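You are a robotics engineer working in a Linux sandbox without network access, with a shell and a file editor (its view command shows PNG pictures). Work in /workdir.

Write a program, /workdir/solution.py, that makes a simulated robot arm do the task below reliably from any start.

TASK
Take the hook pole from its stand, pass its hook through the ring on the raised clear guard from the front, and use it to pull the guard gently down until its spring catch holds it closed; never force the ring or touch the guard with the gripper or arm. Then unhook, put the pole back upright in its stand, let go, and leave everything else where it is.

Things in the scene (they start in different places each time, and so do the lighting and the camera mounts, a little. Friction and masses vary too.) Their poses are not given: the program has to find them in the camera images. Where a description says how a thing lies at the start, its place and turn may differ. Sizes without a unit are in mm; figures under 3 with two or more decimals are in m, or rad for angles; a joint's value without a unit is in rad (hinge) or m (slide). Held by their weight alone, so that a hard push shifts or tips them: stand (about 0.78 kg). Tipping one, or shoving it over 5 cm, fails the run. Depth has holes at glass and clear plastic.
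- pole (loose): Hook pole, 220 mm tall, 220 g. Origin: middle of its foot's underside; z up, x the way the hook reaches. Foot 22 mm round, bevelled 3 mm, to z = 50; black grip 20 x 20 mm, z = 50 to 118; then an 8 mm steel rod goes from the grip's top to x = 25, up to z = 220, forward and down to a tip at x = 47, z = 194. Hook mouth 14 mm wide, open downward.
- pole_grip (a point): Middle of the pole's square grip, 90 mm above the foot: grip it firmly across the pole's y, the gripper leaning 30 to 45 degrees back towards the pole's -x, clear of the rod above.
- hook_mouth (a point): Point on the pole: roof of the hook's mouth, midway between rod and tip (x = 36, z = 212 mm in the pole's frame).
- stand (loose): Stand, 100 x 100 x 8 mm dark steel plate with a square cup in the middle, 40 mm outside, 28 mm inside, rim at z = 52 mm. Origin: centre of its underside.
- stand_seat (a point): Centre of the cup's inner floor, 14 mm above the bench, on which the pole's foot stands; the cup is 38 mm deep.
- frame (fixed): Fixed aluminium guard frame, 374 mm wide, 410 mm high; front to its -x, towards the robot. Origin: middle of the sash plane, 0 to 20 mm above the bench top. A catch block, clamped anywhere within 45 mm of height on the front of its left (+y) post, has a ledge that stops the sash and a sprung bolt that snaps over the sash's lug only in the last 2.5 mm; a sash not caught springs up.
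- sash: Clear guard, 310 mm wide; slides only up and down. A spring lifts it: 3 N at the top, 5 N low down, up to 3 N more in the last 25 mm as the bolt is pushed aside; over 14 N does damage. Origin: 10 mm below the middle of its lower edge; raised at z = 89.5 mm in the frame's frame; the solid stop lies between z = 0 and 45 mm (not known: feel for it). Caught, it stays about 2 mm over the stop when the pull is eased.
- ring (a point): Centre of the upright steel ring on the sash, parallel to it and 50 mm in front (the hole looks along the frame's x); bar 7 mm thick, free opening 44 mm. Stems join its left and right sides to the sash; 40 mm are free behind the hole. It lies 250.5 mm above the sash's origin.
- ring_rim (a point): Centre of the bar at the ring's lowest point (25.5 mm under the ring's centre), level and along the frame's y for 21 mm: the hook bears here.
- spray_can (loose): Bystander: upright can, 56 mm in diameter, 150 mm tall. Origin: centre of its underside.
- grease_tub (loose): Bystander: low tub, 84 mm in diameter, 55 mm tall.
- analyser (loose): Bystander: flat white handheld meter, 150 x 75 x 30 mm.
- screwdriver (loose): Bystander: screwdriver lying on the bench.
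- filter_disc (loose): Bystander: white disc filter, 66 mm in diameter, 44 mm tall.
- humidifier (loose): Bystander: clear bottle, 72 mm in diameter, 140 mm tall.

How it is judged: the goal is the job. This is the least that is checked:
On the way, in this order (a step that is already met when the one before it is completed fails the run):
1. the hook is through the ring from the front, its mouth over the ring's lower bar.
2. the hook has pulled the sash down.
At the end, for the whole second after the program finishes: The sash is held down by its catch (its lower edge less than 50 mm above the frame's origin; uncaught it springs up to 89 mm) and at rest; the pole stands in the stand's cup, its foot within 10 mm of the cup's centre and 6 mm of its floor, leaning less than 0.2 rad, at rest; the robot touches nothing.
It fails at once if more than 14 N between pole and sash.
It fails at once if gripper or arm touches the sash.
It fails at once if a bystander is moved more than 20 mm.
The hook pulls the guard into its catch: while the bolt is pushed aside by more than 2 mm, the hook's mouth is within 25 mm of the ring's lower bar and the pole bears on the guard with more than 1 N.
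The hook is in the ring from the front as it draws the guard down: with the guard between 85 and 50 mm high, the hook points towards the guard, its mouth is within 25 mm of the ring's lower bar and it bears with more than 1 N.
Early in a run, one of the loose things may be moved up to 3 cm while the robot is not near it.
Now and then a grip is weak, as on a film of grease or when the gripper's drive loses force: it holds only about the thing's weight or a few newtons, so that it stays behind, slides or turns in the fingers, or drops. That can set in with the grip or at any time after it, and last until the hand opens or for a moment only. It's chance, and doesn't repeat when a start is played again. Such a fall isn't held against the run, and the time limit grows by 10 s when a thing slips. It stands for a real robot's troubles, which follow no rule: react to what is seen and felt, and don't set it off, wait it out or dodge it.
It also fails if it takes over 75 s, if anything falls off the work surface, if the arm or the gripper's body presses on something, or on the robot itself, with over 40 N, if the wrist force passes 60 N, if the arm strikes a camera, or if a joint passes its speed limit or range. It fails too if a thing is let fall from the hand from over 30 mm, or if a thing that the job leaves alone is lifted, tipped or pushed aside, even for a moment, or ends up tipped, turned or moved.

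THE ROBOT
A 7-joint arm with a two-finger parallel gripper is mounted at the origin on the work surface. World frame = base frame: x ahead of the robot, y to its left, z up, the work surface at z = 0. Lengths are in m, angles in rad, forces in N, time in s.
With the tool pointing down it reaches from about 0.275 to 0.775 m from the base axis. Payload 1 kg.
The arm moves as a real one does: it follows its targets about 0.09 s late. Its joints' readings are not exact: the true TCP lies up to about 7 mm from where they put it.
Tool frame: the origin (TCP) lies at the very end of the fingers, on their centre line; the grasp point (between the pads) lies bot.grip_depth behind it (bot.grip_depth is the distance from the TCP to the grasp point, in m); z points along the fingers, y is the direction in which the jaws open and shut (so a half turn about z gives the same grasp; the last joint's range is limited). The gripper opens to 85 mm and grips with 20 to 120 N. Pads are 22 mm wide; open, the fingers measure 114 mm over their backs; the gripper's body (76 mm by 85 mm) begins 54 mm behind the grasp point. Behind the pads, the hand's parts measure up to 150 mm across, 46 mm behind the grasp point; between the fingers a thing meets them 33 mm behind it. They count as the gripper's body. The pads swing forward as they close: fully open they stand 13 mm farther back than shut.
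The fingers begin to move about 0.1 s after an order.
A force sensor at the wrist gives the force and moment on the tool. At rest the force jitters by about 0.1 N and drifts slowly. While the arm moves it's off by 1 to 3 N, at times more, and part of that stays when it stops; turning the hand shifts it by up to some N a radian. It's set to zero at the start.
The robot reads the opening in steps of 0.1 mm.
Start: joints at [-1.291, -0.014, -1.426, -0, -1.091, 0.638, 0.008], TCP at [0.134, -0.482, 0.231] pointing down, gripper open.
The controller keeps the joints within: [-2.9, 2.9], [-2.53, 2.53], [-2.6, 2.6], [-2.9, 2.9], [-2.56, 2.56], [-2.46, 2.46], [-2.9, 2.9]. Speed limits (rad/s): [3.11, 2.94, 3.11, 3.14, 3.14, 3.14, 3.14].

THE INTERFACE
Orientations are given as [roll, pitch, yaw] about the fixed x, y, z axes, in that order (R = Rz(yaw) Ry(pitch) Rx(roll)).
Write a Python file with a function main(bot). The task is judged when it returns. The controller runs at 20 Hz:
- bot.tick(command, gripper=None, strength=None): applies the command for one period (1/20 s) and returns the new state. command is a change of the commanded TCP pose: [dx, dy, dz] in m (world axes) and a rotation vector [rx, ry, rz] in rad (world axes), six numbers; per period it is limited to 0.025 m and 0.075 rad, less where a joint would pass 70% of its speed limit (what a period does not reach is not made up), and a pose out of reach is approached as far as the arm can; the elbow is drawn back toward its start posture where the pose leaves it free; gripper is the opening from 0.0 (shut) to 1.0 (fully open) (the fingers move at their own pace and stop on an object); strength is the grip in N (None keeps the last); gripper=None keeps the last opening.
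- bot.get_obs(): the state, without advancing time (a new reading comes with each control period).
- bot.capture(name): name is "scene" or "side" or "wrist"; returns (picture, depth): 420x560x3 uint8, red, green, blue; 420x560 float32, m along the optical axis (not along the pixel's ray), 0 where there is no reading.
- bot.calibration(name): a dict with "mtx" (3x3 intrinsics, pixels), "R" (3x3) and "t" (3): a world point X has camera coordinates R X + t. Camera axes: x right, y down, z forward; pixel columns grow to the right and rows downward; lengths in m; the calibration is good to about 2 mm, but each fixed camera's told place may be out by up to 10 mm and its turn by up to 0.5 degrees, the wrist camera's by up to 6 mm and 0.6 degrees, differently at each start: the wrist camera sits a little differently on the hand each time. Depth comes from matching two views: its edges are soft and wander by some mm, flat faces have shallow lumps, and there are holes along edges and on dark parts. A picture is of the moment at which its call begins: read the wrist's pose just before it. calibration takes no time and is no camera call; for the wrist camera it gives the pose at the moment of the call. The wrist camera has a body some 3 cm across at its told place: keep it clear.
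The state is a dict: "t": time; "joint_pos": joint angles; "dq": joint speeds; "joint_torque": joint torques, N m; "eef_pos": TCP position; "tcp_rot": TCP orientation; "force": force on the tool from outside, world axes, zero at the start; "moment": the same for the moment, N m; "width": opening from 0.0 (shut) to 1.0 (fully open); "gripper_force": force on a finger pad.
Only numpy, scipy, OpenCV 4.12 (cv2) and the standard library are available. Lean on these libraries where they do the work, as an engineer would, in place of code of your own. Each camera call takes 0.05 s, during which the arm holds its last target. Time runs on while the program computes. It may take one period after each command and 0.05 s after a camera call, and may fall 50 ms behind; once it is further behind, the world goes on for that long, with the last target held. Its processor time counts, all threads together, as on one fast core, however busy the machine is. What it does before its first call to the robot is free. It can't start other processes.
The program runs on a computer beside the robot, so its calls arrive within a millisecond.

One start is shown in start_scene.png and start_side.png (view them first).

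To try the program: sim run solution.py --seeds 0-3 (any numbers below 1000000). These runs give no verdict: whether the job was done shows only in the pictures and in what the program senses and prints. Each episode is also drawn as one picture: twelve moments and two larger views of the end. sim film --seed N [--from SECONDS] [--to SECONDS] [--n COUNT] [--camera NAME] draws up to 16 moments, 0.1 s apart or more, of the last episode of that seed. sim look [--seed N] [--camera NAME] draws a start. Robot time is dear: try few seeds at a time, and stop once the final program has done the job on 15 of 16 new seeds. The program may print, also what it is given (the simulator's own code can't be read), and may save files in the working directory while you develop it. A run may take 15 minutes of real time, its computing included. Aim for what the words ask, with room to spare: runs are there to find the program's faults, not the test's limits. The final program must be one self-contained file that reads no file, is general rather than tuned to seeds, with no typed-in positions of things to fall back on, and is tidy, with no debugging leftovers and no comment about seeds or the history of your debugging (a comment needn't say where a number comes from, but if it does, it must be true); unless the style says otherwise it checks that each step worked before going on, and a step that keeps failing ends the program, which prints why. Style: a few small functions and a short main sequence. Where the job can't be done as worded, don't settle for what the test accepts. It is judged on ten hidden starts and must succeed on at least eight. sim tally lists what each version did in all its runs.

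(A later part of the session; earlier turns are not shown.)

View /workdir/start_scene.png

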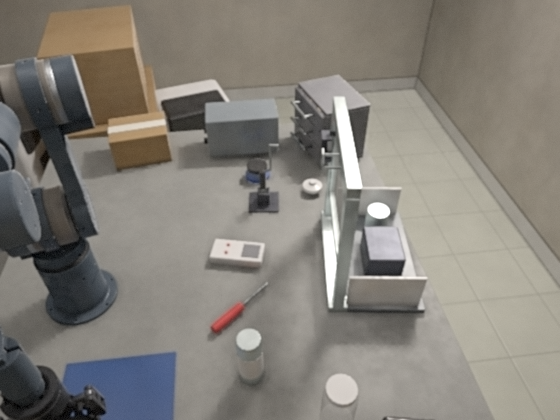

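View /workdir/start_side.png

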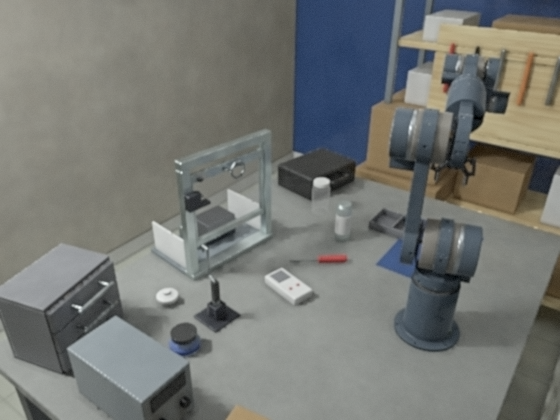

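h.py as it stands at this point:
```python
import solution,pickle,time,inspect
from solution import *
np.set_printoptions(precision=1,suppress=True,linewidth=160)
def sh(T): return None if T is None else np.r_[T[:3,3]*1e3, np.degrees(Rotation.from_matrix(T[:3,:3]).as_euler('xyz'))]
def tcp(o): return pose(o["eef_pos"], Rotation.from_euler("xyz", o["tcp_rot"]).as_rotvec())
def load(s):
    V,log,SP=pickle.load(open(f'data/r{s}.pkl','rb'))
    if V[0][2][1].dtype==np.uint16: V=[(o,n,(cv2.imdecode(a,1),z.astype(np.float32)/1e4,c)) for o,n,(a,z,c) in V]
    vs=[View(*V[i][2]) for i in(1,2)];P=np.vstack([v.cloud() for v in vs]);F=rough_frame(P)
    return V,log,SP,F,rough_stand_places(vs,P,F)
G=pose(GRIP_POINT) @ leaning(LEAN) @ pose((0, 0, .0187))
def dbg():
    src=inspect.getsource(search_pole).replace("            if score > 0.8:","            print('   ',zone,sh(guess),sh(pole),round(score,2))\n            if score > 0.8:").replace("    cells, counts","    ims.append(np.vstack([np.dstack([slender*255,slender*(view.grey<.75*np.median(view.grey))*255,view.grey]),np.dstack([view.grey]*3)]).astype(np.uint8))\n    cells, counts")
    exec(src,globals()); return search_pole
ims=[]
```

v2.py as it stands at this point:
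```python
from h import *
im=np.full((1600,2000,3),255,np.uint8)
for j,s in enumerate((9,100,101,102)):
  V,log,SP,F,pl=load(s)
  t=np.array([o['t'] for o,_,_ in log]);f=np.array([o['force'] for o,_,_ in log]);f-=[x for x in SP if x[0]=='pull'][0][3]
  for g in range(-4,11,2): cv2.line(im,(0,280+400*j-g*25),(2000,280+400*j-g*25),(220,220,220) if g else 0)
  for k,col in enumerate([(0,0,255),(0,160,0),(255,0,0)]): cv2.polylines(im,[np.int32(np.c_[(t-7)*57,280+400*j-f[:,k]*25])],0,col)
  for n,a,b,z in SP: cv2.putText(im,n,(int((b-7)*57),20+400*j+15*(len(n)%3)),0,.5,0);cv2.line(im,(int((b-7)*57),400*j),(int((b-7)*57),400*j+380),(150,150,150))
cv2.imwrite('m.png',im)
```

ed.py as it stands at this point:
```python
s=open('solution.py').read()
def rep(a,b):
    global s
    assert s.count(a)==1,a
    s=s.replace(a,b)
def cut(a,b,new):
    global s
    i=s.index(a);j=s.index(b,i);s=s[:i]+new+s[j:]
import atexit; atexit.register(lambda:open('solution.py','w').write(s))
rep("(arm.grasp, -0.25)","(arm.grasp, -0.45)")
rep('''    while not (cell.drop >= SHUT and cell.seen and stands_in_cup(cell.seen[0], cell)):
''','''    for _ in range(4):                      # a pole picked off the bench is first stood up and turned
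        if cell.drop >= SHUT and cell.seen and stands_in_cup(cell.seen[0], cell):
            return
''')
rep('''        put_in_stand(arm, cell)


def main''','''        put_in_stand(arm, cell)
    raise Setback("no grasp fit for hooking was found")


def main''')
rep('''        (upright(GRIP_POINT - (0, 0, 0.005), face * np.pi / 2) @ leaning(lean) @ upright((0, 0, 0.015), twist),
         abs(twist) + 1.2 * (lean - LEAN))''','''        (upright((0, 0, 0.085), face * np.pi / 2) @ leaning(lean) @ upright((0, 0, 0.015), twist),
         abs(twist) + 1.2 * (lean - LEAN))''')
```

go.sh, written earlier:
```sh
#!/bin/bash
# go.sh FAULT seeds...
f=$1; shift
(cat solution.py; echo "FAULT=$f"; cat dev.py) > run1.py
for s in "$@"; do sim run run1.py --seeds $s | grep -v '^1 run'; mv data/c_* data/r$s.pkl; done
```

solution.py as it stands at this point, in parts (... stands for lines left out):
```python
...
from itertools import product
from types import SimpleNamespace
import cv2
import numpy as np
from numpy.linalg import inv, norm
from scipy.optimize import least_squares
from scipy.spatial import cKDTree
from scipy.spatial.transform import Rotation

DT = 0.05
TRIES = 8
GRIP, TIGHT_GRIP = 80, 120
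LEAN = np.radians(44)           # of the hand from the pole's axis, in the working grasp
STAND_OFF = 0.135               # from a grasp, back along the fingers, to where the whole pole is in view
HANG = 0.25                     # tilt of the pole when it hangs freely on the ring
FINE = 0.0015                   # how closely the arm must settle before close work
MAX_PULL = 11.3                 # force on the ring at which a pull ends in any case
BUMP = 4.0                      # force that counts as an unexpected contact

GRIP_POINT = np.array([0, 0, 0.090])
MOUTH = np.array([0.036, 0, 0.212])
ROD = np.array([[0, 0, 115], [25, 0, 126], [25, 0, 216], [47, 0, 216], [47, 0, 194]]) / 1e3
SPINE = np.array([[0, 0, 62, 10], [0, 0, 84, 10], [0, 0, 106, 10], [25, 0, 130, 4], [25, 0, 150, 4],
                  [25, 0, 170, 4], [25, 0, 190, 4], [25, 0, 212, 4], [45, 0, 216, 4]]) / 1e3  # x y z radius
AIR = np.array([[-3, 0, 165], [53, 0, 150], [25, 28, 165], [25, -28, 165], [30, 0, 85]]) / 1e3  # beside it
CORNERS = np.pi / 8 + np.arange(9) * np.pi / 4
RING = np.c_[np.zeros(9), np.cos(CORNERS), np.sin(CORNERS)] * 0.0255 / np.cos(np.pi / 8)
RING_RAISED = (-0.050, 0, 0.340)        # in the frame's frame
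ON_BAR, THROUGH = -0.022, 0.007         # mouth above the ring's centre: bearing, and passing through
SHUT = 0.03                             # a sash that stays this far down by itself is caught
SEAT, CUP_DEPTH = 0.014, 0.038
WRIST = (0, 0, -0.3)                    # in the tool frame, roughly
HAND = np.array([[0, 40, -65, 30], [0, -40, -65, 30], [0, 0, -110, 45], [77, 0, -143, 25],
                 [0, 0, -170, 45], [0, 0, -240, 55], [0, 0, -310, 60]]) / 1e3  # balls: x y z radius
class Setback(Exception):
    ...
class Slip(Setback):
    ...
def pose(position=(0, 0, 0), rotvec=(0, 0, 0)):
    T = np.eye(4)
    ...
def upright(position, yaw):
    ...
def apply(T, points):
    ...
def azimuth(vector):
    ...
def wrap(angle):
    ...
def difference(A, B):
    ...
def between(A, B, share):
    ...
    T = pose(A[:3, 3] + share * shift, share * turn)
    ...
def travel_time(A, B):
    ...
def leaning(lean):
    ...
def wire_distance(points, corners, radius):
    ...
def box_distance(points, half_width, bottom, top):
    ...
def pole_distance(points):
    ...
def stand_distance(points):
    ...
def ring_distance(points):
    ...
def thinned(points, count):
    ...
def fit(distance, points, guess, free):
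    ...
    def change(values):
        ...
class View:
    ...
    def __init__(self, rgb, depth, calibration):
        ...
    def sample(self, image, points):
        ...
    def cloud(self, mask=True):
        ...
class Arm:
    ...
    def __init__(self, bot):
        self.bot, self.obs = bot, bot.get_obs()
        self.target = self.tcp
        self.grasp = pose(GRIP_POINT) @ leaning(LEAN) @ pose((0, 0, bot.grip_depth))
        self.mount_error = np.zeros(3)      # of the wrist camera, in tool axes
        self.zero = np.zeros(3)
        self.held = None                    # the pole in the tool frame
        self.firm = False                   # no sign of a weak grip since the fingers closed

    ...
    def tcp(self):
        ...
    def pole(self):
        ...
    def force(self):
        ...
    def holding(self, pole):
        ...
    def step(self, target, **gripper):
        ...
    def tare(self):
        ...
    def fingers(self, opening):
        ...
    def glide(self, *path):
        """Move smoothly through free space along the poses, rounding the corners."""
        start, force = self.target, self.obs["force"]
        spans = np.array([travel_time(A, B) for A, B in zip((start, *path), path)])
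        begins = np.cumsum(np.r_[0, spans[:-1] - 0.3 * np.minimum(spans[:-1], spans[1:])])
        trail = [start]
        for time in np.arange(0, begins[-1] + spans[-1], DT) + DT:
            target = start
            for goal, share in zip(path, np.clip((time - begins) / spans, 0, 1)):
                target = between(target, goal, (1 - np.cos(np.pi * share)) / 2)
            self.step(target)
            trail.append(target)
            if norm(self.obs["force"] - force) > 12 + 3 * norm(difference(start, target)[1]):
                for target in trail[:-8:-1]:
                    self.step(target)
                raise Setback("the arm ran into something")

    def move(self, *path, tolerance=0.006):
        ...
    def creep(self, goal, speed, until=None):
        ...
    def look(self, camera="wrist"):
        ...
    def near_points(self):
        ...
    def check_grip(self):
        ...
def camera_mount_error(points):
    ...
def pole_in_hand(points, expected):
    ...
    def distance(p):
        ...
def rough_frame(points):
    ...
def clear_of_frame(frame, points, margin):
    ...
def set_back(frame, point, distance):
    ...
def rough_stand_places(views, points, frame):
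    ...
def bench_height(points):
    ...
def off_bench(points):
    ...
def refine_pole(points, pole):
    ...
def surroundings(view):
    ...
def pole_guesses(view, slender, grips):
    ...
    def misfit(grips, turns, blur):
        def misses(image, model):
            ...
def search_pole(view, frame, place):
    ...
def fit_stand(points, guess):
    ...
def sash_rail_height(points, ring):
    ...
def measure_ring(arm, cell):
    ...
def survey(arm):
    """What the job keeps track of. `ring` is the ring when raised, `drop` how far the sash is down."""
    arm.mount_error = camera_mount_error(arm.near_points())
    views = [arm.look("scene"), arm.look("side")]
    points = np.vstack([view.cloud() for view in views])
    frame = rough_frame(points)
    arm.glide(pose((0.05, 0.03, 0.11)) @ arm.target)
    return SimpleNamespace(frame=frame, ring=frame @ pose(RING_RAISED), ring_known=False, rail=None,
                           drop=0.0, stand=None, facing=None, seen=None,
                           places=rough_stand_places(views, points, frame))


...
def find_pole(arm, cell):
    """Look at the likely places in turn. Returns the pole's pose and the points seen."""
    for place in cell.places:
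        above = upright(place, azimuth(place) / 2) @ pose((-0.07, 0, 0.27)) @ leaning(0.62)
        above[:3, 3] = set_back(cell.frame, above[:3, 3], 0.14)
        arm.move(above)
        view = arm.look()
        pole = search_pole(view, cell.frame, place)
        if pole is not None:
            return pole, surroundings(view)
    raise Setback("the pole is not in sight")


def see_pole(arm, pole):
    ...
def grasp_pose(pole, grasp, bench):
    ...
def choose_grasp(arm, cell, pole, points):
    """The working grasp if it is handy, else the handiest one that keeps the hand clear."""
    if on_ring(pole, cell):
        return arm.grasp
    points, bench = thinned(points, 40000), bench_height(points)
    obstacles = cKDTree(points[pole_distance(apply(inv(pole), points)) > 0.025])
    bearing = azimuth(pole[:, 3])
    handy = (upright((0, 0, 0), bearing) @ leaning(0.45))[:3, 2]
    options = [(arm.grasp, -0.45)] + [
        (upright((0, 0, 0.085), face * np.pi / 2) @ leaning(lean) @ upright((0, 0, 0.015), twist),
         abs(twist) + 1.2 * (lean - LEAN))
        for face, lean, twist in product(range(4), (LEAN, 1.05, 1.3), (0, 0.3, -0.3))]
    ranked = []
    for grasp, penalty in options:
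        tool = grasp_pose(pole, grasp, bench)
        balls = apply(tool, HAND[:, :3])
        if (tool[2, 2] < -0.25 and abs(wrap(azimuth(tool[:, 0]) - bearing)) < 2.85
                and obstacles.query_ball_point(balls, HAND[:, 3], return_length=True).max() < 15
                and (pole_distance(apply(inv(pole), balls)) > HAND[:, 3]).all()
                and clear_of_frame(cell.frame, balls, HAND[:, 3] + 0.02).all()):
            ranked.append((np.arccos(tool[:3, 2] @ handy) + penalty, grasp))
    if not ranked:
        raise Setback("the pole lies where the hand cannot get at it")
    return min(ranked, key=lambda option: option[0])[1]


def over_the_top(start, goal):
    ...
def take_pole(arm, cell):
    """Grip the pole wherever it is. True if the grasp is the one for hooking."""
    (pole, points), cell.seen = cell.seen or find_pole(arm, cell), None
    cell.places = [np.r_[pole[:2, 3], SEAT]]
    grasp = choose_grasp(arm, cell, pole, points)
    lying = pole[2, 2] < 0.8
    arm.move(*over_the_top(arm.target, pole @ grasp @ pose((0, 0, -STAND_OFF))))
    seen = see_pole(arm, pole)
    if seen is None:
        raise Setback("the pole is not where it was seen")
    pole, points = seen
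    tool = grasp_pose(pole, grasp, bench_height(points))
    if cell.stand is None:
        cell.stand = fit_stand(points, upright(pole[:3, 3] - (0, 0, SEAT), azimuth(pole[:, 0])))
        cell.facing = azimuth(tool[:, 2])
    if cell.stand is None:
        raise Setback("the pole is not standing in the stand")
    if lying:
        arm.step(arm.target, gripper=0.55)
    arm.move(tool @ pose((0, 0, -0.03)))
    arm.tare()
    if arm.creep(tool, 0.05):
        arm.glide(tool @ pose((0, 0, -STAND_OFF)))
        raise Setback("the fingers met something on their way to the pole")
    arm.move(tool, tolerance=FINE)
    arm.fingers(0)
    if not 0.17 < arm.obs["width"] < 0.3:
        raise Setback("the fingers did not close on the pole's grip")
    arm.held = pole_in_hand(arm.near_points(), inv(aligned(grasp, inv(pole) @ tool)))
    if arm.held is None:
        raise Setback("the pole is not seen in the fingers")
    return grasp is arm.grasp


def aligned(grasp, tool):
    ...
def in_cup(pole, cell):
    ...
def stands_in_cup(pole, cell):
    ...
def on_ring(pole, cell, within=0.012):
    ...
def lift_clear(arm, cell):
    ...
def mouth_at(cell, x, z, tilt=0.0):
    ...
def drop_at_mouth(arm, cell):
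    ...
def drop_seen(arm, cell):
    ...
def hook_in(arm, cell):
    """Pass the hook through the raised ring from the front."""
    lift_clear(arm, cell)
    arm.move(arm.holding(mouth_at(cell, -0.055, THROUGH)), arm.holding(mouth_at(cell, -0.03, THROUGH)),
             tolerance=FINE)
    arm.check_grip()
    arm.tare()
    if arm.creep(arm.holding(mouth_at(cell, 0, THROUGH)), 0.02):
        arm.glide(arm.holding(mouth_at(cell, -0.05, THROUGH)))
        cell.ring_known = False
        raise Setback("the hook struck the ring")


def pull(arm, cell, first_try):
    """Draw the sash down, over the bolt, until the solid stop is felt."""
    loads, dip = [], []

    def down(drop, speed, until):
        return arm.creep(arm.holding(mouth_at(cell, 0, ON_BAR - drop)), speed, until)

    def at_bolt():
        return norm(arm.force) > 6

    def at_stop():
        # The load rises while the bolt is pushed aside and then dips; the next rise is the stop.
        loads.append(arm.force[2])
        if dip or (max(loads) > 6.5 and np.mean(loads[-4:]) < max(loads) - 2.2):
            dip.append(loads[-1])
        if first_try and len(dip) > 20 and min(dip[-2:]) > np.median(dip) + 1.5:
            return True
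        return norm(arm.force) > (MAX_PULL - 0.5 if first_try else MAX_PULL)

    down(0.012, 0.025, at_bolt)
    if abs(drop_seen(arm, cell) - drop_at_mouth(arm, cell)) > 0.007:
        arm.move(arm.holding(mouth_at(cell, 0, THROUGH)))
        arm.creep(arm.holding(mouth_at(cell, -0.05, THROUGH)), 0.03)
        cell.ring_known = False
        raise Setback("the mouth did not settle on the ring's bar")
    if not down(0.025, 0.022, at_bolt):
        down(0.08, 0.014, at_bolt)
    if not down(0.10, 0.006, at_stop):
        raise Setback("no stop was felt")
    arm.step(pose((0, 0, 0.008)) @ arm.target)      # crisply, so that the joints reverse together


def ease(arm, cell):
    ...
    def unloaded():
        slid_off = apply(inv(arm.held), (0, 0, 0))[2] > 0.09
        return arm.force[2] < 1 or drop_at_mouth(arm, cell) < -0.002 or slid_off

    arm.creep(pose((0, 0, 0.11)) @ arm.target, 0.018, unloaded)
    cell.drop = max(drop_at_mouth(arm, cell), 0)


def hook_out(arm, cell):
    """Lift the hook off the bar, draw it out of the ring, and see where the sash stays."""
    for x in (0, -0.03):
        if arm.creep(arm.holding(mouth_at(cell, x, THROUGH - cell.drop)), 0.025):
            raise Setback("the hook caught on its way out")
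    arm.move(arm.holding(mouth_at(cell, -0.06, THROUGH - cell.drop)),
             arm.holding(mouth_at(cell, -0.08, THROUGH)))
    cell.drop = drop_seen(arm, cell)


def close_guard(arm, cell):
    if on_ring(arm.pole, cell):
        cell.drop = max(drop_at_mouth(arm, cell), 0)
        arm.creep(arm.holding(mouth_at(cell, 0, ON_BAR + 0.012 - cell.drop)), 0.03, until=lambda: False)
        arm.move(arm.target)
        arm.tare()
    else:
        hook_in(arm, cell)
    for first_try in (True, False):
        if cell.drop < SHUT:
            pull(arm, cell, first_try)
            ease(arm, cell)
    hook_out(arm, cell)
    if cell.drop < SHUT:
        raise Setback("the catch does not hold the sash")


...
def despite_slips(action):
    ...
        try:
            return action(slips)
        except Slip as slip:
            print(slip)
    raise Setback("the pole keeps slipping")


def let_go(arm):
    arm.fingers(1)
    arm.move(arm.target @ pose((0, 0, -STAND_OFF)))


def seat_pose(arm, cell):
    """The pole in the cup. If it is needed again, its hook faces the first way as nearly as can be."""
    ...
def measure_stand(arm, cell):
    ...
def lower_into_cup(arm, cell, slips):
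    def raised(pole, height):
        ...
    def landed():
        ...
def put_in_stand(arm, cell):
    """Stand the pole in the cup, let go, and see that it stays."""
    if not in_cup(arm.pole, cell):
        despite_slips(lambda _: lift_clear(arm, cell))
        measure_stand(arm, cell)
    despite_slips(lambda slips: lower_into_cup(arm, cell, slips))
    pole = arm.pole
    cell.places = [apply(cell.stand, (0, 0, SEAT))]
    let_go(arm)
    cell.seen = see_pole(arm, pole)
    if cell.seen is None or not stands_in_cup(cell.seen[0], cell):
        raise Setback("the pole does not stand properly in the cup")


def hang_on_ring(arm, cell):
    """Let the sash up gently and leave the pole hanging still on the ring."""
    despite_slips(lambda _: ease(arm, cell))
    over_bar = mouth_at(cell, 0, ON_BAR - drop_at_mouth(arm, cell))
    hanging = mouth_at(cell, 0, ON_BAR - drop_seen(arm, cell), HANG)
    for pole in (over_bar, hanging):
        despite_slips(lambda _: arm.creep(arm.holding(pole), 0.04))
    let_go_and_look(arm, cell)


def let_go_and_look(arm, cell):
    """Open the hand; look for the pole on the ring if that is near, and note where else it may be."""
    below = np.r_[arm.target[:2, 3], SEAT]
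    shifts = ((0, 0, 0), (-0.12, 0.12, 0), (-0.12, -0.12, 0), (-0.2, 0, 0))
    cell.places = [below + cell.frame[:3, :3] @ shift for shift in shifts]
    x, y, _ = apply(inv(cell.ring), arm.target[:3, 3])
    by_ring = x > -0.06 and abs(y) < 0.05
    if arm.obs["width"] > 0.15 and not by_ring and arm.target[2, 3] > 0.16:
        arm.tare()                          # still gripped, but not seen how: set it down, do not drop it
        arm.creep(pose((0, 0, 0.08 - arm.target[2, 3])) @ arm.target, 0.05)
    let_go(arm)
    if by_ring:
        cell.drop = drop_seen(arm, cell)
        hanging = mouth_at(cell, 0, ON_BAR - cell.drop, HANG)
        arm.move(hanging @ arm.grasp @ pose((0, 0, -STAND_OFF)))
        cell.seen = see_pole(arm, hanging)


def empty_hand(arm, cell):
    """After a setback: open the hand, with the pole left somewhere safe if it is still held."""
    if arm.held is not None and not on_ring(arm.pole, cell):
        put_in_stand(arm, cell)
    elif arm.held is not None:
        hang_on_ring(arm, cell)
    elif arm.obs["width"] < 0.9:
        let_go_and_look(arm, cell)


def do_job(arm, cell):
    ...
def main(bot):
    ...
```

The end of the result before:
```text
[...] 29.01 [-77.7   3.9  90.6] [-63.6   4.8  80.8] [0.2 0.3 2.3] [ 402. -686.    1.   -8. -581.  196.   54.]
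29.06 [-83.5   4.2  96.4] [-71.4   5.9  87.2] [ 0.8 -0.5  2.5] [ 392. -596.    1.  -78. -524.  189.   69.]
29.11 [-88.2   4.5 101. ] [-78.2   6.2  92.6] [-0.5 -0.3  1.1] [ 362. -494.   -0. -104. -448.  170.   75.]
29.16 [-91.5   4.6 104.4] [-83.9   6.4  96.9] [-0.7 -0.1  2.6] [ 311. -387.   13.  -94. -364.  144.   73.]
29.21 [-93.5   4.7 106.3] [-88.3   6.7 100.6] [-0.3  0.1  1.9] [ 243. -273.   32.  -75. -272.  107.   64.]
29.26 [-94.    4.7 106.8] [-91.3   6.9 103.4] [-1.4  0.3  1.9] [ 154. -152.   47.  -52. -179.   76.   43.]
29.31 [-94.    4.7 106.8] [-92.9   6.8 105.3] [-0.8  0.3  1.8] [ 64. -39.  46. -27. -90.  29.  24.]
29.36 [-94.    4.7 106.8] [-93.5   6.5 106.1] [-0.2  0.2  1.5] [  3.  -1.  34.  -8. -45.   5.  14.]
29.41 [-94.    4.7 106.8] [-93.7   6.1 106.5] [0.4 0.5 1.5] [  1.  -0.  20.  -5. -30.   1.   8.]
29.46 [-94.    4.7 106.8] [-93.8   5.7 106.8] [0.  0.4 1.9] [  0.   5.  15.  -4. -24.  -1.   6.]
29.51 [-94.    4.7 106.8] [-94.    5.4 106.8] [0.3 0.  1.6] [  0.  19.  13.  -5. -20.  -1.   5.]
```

```bash
cd /workdir; cp data/r2007.pkl data/rbad.pkl; cat > v2.py <<'E'
from h import *
for s in ('bad',9,100,101,102):
  V,log,SP,F,pl=load(s)
  v=View(*V[0][2]);e=camera_mount_error(apply(inv(tcp(V[0][0])),v.cloud(v.depth<.19)))
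  def view(o,r):
    v=View(*r);v.pose[:3,3]-=tcp(o)[:3,:3]@e;return v
  o,n,r=V[3];P=view(o,r).cloud();g=F@pose(RING_RAISED);L=apply(inv(g),P);k=(abs(L-(-.005,0,0))<(.028,.065,.06)).all(1)
  R,_=fit(ring_distance,P[k],g@pose(np.median(L[k],0)),(0,1,2,5))
  def rail(P):
    x,y,z=apply(inv(R),P).T;k=(abs(x-.048)<.015)&(abs(y)<.12)&(z<-.15);top=np.percentile(z[k],95);k&=(z<top-.005)&(z>top-.016);return np.array([np.median(x[k]),top])*1e3
  print(s,'mount',e*1e3,'ring',sh(R),'rail',rail(P))
  _,a,b,z=[x for x in SP if x[0]=='pull'][0];H=inv(G);i=0
  for o,n,r in V:
    if a-1<o['t']<b:
      i+=1
      if i%4==1:
        v=view(o,r);H=pole_in_hand(apply(inv(tcp(o)),v.cloud(v.depth<.19)),H)
        f=np.mean([q['force'] for q,_,_ in log if abs(q['t']-o['t'])<.3],0)-z
        print('  ',round(o['t'],1),'H',sh(G@H)[[0,2,4]],'mouth',apply(inv(R)@tcp(o)@H,MOUTH)*1e3,'rail',rail(v.cloud()),'F',f)
V,log,SP,F,pl=load('bad');c=V[0][0]['eef_pos'].copy()
for o,cm,k in log:
    if 27<o['t']<34.2 and round(o['t']*20)%6==0: print(round(o['t'],1),sh(tcp(o)),o['joint_pos'].round(2).tolist())
E
python3 v2.py
```

```text
bad mount [-2.   2.9  1.2] ring [568.1  65.8 348.1   0.    0.    3.5] rail [  44.9 -216.5]
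   16.6 H [ 0.2 -0.7  0.4] mouth [-10.9  -0.3  10.1] rail [  44.3 -216.7] F [-0.  -0.1 -0.1]
   18.4 H [ 0.4 -0.4  0.3] mouth [ -3.4  -1.1 -17.6] rail [  44.3 -216.7] F [ 0.1  0.  -0.4]
   20.4 H [ 0.4 -0.4  0.4] mouth [ -3.2  -1.1 -48.2] rail [  44.4 -242.7] F [1.  0.5 3.5]
   22.3 H [ 0.3 -0.5  0.4] mouth [ -3.2  -1.  -69.6] rail [  44.5 -264.1] F [2.  0.5 6.5]
   24.1 H [ 0.1 -0.5  0.5] mouth [ -3.2  -1.2 -79.9] rail [  44.6 -274.4] F [2.8 1.3 4.8]
   25.9 H [-0.2 -0.6  0.6] mouth [ -3.   -1.1 -89.4] rail [  44.7 -283.7] F [2.7 1.2 4.8]
9 mount [ 0.5  2.6 -2. ] ring [645.2 -37.1 356.4   0.    0.    6.5] rail [  45.2 -216.3]
   13.9 H [-0.8 -0.7  0.1] mouth [-8.4 -0.3  7.5] rail [  45.2 -216.3] F [-0.1 -0.1 -0.1]
   15.8 H [-0.3 -0.5 -0.1] mouth [ -0.4  -0.2 -20.1] rail [  45.2 -216.4] F [-0.3  0.   1.4]
   17.7 H [ 0.  -0.6 -0.2] mouth [ -0.5  -0.3 -50.7] rail [  45.3 -244.7] F [0.1 0.1 4.6]
   19.7 H [-0.5 -0.5 -0.1] mouth [ -0.3  -0.3 -63.5] rail [  45.3 -257.4] F [ 0.4 -0.2  5.9]
   21.5 H [-0.1 -0.5 -0.3] mouth [ -0.7  -0.3 -73.1] rail [  45.5 -267.1] F [-0.5  0.5  4.6]
100 mount [-3.3 -0.4 -1.2] ring [547.5  81.3 354.1   0.    0.   -3.7] rail [  46.7 -221.6]
   17.2 H [ 0.7 -0.6 -0.4] mouth [-7.8 -0.6  6.3] rail [  45.7 -221.7] F [-0.2  0.2 -0.1]
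   19.1 H [ 0.8 -0.7 -0.4] mouth [ -0.3  -0.6 -21.6] rail [  45.2 -221.7] F [-0.   0.1 -0.1]
   21.0 H [ 0.9 -0.7 -0.5] mouth [ -0.4  -0.5 -52.3] rail [  45.1 -246.6] F [-0.1  0.3  3.2]
   23.2 H [ 0.8 -0.6 -0.5] mouth [ -0.4  -0.5 -74.1] rail [  45.1 -268.4] F [0.8 0.2 6.8]
   25.0 H [ 0.9 -0.7 -0.5] mouth [ -0.5  -0.6 -84. ] rail [  45.7 -278.2] F [-0.4 -0.3  4.6]
   26.8 H [ 0.8 -0.7 -0.4] mouth [ -0.5  -0.5 -93.7] rail [  45.5 -287.9] F [-0.2  0.   4.2]
101 mount [-2.2  0.7 -1.6] ring [648.4 -22.  359.5   0.    0.    2.5] rail [  43.8 -217.3]
   15.4 H [ 0.8  1.4 -0.1] mouth [-8.6 -0.1  7.7] rail [  44.3 -216.3] F [-0.3  0.1  0.1]
   17.3 H [ 1.1  1.2 -0.2] mouth [ -0.4   0.9 -20.3] rail [  44.2 -216.3] F [-0.2  0.4  1.9]
   19.3 H [ 1.   1.1 -0.2] mouth [ -0.4  -0.1 -51. ] rail [  44.5 -245.2] F [-0.1 -0.4  3.9]
   21.1 H [ 1.3  1.3 -0.3] mouth [ -0.5  -0.2 -70.6] rail [  44.7 -265.1] F [ 0.1 -0.2  6.5]
   22.9 H [ 1.3  1.3 -0.3] mouth [ -0.7  -0.  -81.1] rail [  44.7 -275.5] F [ 0.  -0.2  5.2]
   24.7 H [ 1.5  1.2 -0.4] mouth [ -0.8  -0.1 -90.2] rail [  44.7 -284.6] F [-0.7  0.4  5.3]
102 mount [ 2.5 -0.8  3. ] ring [615.1  15.4 359.    0.    0.   -4.5] rail [  44.6 -217.2]
   14.7 H [-0.1 -0.   0. ] mouth [-7.9 -0.2  7.4] rail [  44.6 -216.8] F [ 0.2 -0.2 -0.2]
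   16.5 H [ 0.3 -0.  -0.1] mouth [ -0.6  -0.3 -20.5] rail [  44.4 -216.9] F [ 0.2 -0.2  1.1]
   18.5 H [ 0.3 -0.  -0.2] mouth [ -0.8  -0.2 -51. ] rail [  44.7 -245.3] F [ 0.3 -0.1  3.8]
   20.3 H [ 0.2  0.  -0.1] mouth [ -0.5  -0.2 -73.3] rail [  44.8 -267.7] F [ 0.8 -0.2  4. ]
   22.4 H [ 0.1  0.1 -0.1] mouth [ -0.3  -0.1 -86.9] rail [  44.9 -281.2] F [ 1.4 -0.   6.5]
   24.2 H [ 0.1  0.  -0.1] mouth [ -0.7  -0.2 -97.1] rail [  44.9 -291.4] F [-0.1 -0.6  5. ]
27.0 [541.2  65.6 118.5 179.9 -44.4  -2.9] [0.38, -0.57, -2.36, -0.48, -0.86, -0.17, 0.7]
27.3 [540.4  65.4 118.7 179.5 -44.2  -2.3] [0.38, -0.57, -2.36, -0.48, -0.86, -0.17, 0.69]
27.9 [540.1  64.  124.  179.6 -44.4  -2.8] [0.38, -0.59, -2.36, -0.48, -0.87, -0.17, 0.7]
28.2 [542.2  65.1 128.1 179.8 -45.   -2.8] [0.38, -0.59, -2.36, -0.48, -0.87, -0.17, 0.7]
28.5 [ 542.5   66.   131.8 -180.   -45.3   -2.9] [0.39, -0.6, -2.36, -0.48, -0.87, -0.17, 0.7]
28.8 [510.5  66.8 165.6 179.8 -45.5  -2.7] [0.44, -0.77, -2.38, -0.46, -1.0, -0.15, 0.67]
29.1 [ 463.2   71.9  211.  -179.7  -45.5   -2.8] [0.55, -0.99, -2.39, -0.47, -1.18, -0.09, 0.68]
29.4 [ 447.7   71.7  225.  -179.9  -45.3   -2.8] [0.6, -1.04, -2.38, -0.48, -1.24, -0.07, 0.69]
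29.7 [ 449.7   68.9  226.1 -179.7  -46.1   -3.6] [0.62, -1.05, -2.39, -0.51, -1.25, -0.08, 0.72]
30.0 [ 459.9   67.9  201.9 -178.7  -56.9   -4.4] [0.87, -1.08, -2.6, -0.86, -1.47, -0.41, 1.15]
30.6 [ 460.9   69.2  195.2 -179.8  -57.7   -3.2] [0.91, -0.98, -2.6, -0.94, -1.56, -0.52, 1.26]
30.6 [ 461.2   69.6  196.6 -179.2  -58.    -3.6] [0.91, -0.97, -2.6, -0.94, -1.57, -0.55, 1.27]
30.9 [ 466.2   58.9  196.6 -179.7  -60.5   -1. ] [0.89, -0.72, -2.6, -1.15, -1.86, -1.02, 1.54]
30.9 [466.8  57.2 195.6 179.1 -60.6   0.5] [0.88, -0.64, -2.6, -1.22, -1.93, -1.12, 1.62]
31.2 [465.7  55.7 189.7 178.  -60.    1.6] [0.87, -0.57, -2.6, -1.27, -1.98, -1.2, 1.69]
31.2 [465.9  55.9 190.8 178.2 -60.2   1.4] [0.87, -0.58, -2.6, -1.27, -1.98, -1.2, 1.69]
31.5 [465.9  55.9 191.2 178.3 -60.2   1.3] [0.87, -0.58, -2.6, -1.27, -1.98, -1.2, 1.69]
31.5 [465.8  55.9 191.2 178.3 -60.2   1.3] [0.87, -0.58, -2.6, -1.27, -1.98, -1.2, 1.69]
31.8 [465.9  57.2 191.3 178.  -60.2   1.9] [0.87, -0.58, -2.6, -1.27, -1.98, -1.21, 1.69]
31.8 [466.6  58.3 191.  176.4 -60.1   4.1] [0.87, -0.58, -2.6, -1.27, -1.98, -1.21, 1.66]
32.1 [469.4  59.7 193.1 176.  -60.3   6.2] [0.84, -0.65, -2.6, -1.21, -1.91, -1.17, 1.54]
32.1 [469.3  59.9 192.8 176.  -60.3   6.2] [0.84, -0.65, -2.6, -1.21, -1.91, -1.17, 1.53]
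32.4 [469.1  59.3 191.5 176.  -60.1   6.1] [0.84, -0.65, -2.6, -1.2, -1.9, -1.16, 1.53]
32.4 [469.1  59.1 191.4 176.  -60.1   6.1] [0.84, -0.65, -2.6, -1.2, -1.9, -1.16, 1.53]
32.7 [469.1  58.8 191.4 176.1 -60.1   5.9] [0.84, -0.65, -2.6, -1.2, -1.9, -1.16, 1.53]
32.7 [469.2  58.8 191.5 176.2 -60.1   5.9] [0.84, -0.65, -2.6, -1.2, -1.9, -1.16, 1.53]
33.0 [469.6  57.2 192.7 176.4 -60.3   5.6] [0.83, -0.66, -2.6, -1.2, -1.9, -1.17, 1.53]
33.0 [469.5  56.7 193.2 176.5 -60.3   5.5] [0.83, -0.66, -2.6, -1.2, -1.9, -1.17, 1.52]
33.3 [469.6  57.8 194.1 177.  -60.4   5.1] [0.83, -0.68, -2.6, -1.19, -1.89, -1.16, 1.51]
33.3 [469.6  57.8 194.  177.  -60.4   5.2] [0.83, -0.68, -2.6, -1.19, -1.89, -1.16, 1.51]
33.6 [469.6  57.6 194.  177.  -60.4   5.2] [0.83, -0.68, -2.6, -1.19, -1.89, -1.16, 1.51]
33.6 [469.6  57.6 194.  177.  -60.4   5.2] [0.83, -0.68, -2.6, -1.19, -1.89, -1.16, 1.51]
33.9 [469.6  57.5 193.7 177.1 -60.4   5. ] [0.83, -0.67, -2.6, -1.19, -1.89, -1.16, 1.51]
33.9 [469.3  57.8 192.8 177.4 -60.3   4.7] [0.83, -0.67, -2.6, -1.19, -1.89, -1.16, 1.52]
34.2 [468.2  56.4 189.8 175.3 -59.8   7. ] [0.82, -0.66, -2.6, -1.19, -1.9, -1.17, 1.5]
```

```bash
cd /workdir; cat ed0.py - > ed.py <<'E'
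rep("STAND_OFF = 0.135 ","HANG_LEAN = np.radians(35)      # the same for a hanging pole, which leans back itself\nSTAND_OFF = 0.135 ")
rep("        self.grasp = pose(GRIP_POINT) @ leaning(LEAN) @ pose((0, 0, bot.grip_depth))\n",
"        self.grasp, self.hang_grasp = (pose(GRIP_POINT) @ leaning(lean) @ pose((0, 0, bot.grip_depth))\n                                       for lean in (LEAN, HANG_LEAN))\n")
rep('''        trail = [start]
        for time in np.arange(0, begins[-1] + spans[-1], DT) + DT:
''','''        trail, time, pace = [start], 0.0, 1.0
        while time < begins[-1] + spans[-1]:
            pace = np.clip(pace + 0.2 * (JOINT_SPEED - abs(self.obs["dq"]).max()), 0.3, 1)
            time += pace * DT
''')
rep("TRIES = 8\n","TRIES = 8\nJOINT_SPEED = 1.3               # well under the speed at which the controller cuts commands short\n")
cut("    def move(","    def creep",'''    def move(self, *path, fine=False):
        """Glide along the poses and settle at the last: exactly if `fine`, else well enough to look."""
        self.glide(*path)
        goal, tolerance = path[-1], 0.0015 if fine else 0.006
        for retries in (2, 1, 0) if fine else (1, 0):
            for tick in range(16):
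                before = self.obs["eef_pos"]
                self.step(goal)
                shift, turn = map(norm, difference(self.tcp, goal))
                still = tick > 1 and norm(self.obs["eef_pos"] - before) < 0.0004
                if still and shift < tolerance and turn < 0.025:
                    return
            self.target = self.tcp          # part of a command was not carried out
            if retries:
                self.glide(goal)
        if shift > (0.003 if fine else 0.04) or turn > (0.04 if fine else 0.25):
            raise Setback("the arm does not reach its goal")

''')
s=s.replace("tolerance=FINE","fine=True")
rep("FINE = 0.0015                   # how closely the arm must settle before close work\n","")
rep('''        raise Setback("the hook struck the ring")
''','''        raise Setback("the hook struck the ring")
    arm.move(arm.target, fine=True)
''')
rep('''    arm.step(pose((0, 0, 0.008)) @ arm.target)      # crisply, so that the joints reverse together
''','''    # Ease off crisply, so that the joints reverse together, and a little forward, as the hand lags back.
    arm.step(pose(cell.ring[:3, :3] @ (0.001, 0, 0.008)) @ arm.target)
''')
rep("THROUGH - cell.drop)), 0.025):","THROUGH - cell.drop)), 0.025, lambda: norm(arm.force) > 7):")
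rep("        arm.move(arm.target)\n        arm.tare()","        arm.move(arm.target, fine=True)\n        arm.tare()")
rep("    if on_ring(pole, cell):\n        return arm.grasp","    if on_ring(pole, cell):\n        return arm.hang_grasp")
rep('''    for place in cell.places:
        above''','''    if cell.may_hang:
        cell.drop = drop_seen(arm, cell)
        hanging = mouth_at(cell, 0, ON_BAR - cell.drop, HANG)
        arm.move(hanging @ arm.hang_grasp @ pose((0, 0, -STAND_OFF)))
        seen = see_pole(arm, hanging)
        if seen is not None:
            return seen
    for place in cell.places:
        above''')
rep("facing=None, seen=None,","facing=None, seen=None, may_hang=False,")
rep("    return grasp is arm.grasp","    cell.may_hang = False\n    return grasp is arm.grasp")
cut("def let_go_and_look","def empty_hand",'''def give_up_grip(arm, cell):
    """Open the hand away from the stand, and note where the pole may now be."""
    below = np.r_[arm.target[:2, 3], SEAT]
    shifts = ((0, 0, 0), (-0.12, 0.12, 0), (-0.12, -0.12, 0), (-0.2, 0, 0))
    cell.places = [below + cell.frame[:3, :3] @ shift for shift in shifts]
    x, y, _ = apply(inv(cell.ring), arm.target[:3, 3])
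    cell.may_hang = x > -0.06 and abs(y) < 0.05
    if arm.obs["width"] > 0.15 and not cell.may_hang and arm.target[2, 3] > 0.16:
        arm.tare()                          # still gripped, but not seen how: set it down, do not drop it
        arm.creep(pose((0, 0, 0.08 - arm.target[2, 3])) @ arm.target, 0.05)
    let_go(arm, 0.06)


''')
s=s.replace("let_go_and_look(arm, cell)","give_up_grip(arm, cell)")
rep("def let_go(arm):","def let_go(arm, back):");rep("arm.move(arm.target @ pose((0, 0, -STAND_OFF)))","arm.move(arm.target @ pose((0, 0, -back)))")
rep("    let_go(arm)\n","    let_go(arm, STAND_OFF)\n")
rep("def hook_out(arm, cell):\n    \"\"\"Lift the hook off the bar, draw it out of the ring, and see where the sash stays.\"\"\"\n    for x in (0, -0.03):\n        if arm.creep(arm.holding(mouth_at(cell, x, THROUGH - cell.drop)), 0.025, lambda: norm(arm.force) > 7):",
"def hook_out(arm, cell):\n    \"\"\"Lift the hook off the bar, draw it out of the ring, and see where the sash stays.\"\"\"\n    for x in (0, -0.03):\n        goal = arm.holding(mouth_at(cell, x, THROUGH - cell.drop))\n        if arm.creep(goal, 0.025, until=lambda: norm(arm.force) > 7):")
E
python3 ed.py; ./go.sh None 2007 2000; ./go.sh "('ease',0.1,0.1,0.25)" 0
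```

```text
seed 2007: ran (40.68 s, 0.38 s of it while the program computed)
  peaks (forces smoothed over 0.04 s; joint_speed as a share of its limit): {'wrist_N': 7.22, 'joint_speed': 0.58}
  printed:
    done: the sash is caught 70 mm down and the pole is in its stand
    measure_ring:1.1-3.5 find_pole:3.5-5.0 take_pole:3.5-9.3 hook_in:9.3-16.5 pull:16.5-26.6 ease:26.6-26.8 hook_out:26.8-30.6 lower_into_cup:32.9-37.4 let_go:37.4-39.1 put_in_stand:30.6-39.2
    peak [('pull', 8.6), ('ease', 6.0), ('lower_into_cup', 4.6)] q [1.29 1.05 2.44 0.77 1.33 0.82 1.22]
seed 2007 drawn, picture: /workdir/pics/film_50_2007.png
seed 2000: ran (40.5 s, 0.35 s of it while the program computed)
  peaks (forces smoothed over 0.04 s; joint_speed as a share of its limit): {'wrist_N': 6.85, 'joint_speed': 0.41}
  printed:
    done: the sash is caught 84 mm down and the pole is in its stand
    measure_ring:1.1-3.3 find_pole:3.3-4.8 take_pole:3.3-8.9 hook_in:8.9-15.2 pull:15.2-26.6 ease:26.6-26.9 hook_out:26.9-30.9 lower_into_cup:32.6-37.0 let_go:37.0-38.9 put_in_stand:30.9-39.0
    peak [('pull', 9.5), ('ease', 9.9), ('lower_into_cup', 4.2)] q [1.29 0.95 2.35 0.8  1.23 0.82 1.32]
seed 2000 drawn, picture: /workdir/pics/film_51_2000.png
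seed 0: stopped at 85.00 s: out of time (85.0 s, 0.57 s of it while the program computed)
  peaks (forces smoothed over 0.04 s; joint_speed as a share of its limit): {'wrist_N': 5.59, 'joint_speed': 0.49}
  printed:
    22.7 s: the pole moved 5 mm in the fingers
    FAULT at 25.8
    43.5 s: the pole is not seen in the fingers
    50.0 s: the pole is not seen in the fingers
    57.6 s: the pole is not seen in the fingers
    64.8 s: the pole is not seen in the fingers
    71.9 s: the pole is not seen in the fingers
    79.2 s: the pole is not seen in the fingers
    measure_ring:1.1-3.1 find_pole:3.1-5.3 take_pole:3.1-9.7 hook_in:9.7-16.6 pull:16.6-22.7 ease:22.7-25.7 let_go:26.2-27.8 hang_on_ring:22.7-27.8 find_pole:27.8-28.8 take_pole:27.8-32.4 pull:34.5-43.0 ease:43.0-43.1 hook_out:43.1-43.5 let_go:43.5-45.0 find_pole:45.0-45.8 take_pole:45.0-49.1 let_go:50.0-51.6 find_pole:51.6-52.5 take_pole:51.6-56.3 let_go:57.6-59.1 find_pole:59.1-60.2 take_pole:59.1-63.9 let_go:64.8-66.3 find_pole:66.3-67.4 take_pole:66.3-71.0 let_go:71.9-73.4 find_pole:73.4-74.5 take_pole:73.4-77.9 let_go:79.2-80.7 find_pole:80.7-81.8 take_pole:80.7-85.0
    peak [('pull', 8.0), ('ease', 7.6), ('pull', 8.7), ('ease', 4.8)] q [1.35 1.3  2.57 0.84 1.4  0.82 1.39]
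seed 0 drawn, picture: /workdir/pics/film_52_0.png
```

```bash
cd /workdir; cp data/r0.pkl data/rsteep.pkl; cat > v2.py <<'E'
from h import *
V,log,SP,F,pl=load('steep');out=[]
v=View(*V[0][2]);e=camera_mount_error(apply(inv(tcp(V[0][0])),v.cloud(v.depth<.19)))
G2=pose(GRIP_POINT) @ leaning(HANG_LEAN) @ pose((0, 0, .0187));H=inv(G2)
for t in (32.4,40,43.5,50):
    o,n,r=min(V,key=lambda x:abs(x[0]['t']-t));v=View(*r);v.pose[:3,3]-=tcp(o)[:3,:3]@e
    z=r[1];c=cv2.applyColorMap(np.uint8(np.clip(z/.2,0,1)*255),cv2.COLORMAP_TURBO);c[z==0]=0
    P=apply(inv(tcp(o)),off_bench(v.cloud(v.depth<.19)));h=pole_in_hand(P,H);print(o['t'],None if h is None else sh(G2@h),z[z>0].min())
    L=apply(G2,P[abs(P[:,1])<.008]);im=np.full((420,560,3),255,np.uint8);im[np.clip(420-(L[:,2]-.03)*2000,0,419).astype(int),np.clip(280+L[:,0]*2000,0,559).astype(int)]=0
    out.append(np.vstack([r[0][...,::-1],c,im]))
cv2.imwrite('m.png',np.hstack(out))
E
python3 v2.py
```

View /workdir/m.png

```text
32.35 [-5.6  0.   0.2  0.   3.6 -0. ] 0.05
39.9 [-4.2 -0.   0.1  0.   3.1 -0. ] 0.05
43.55 None 0.05
50.0 None 0.05
```

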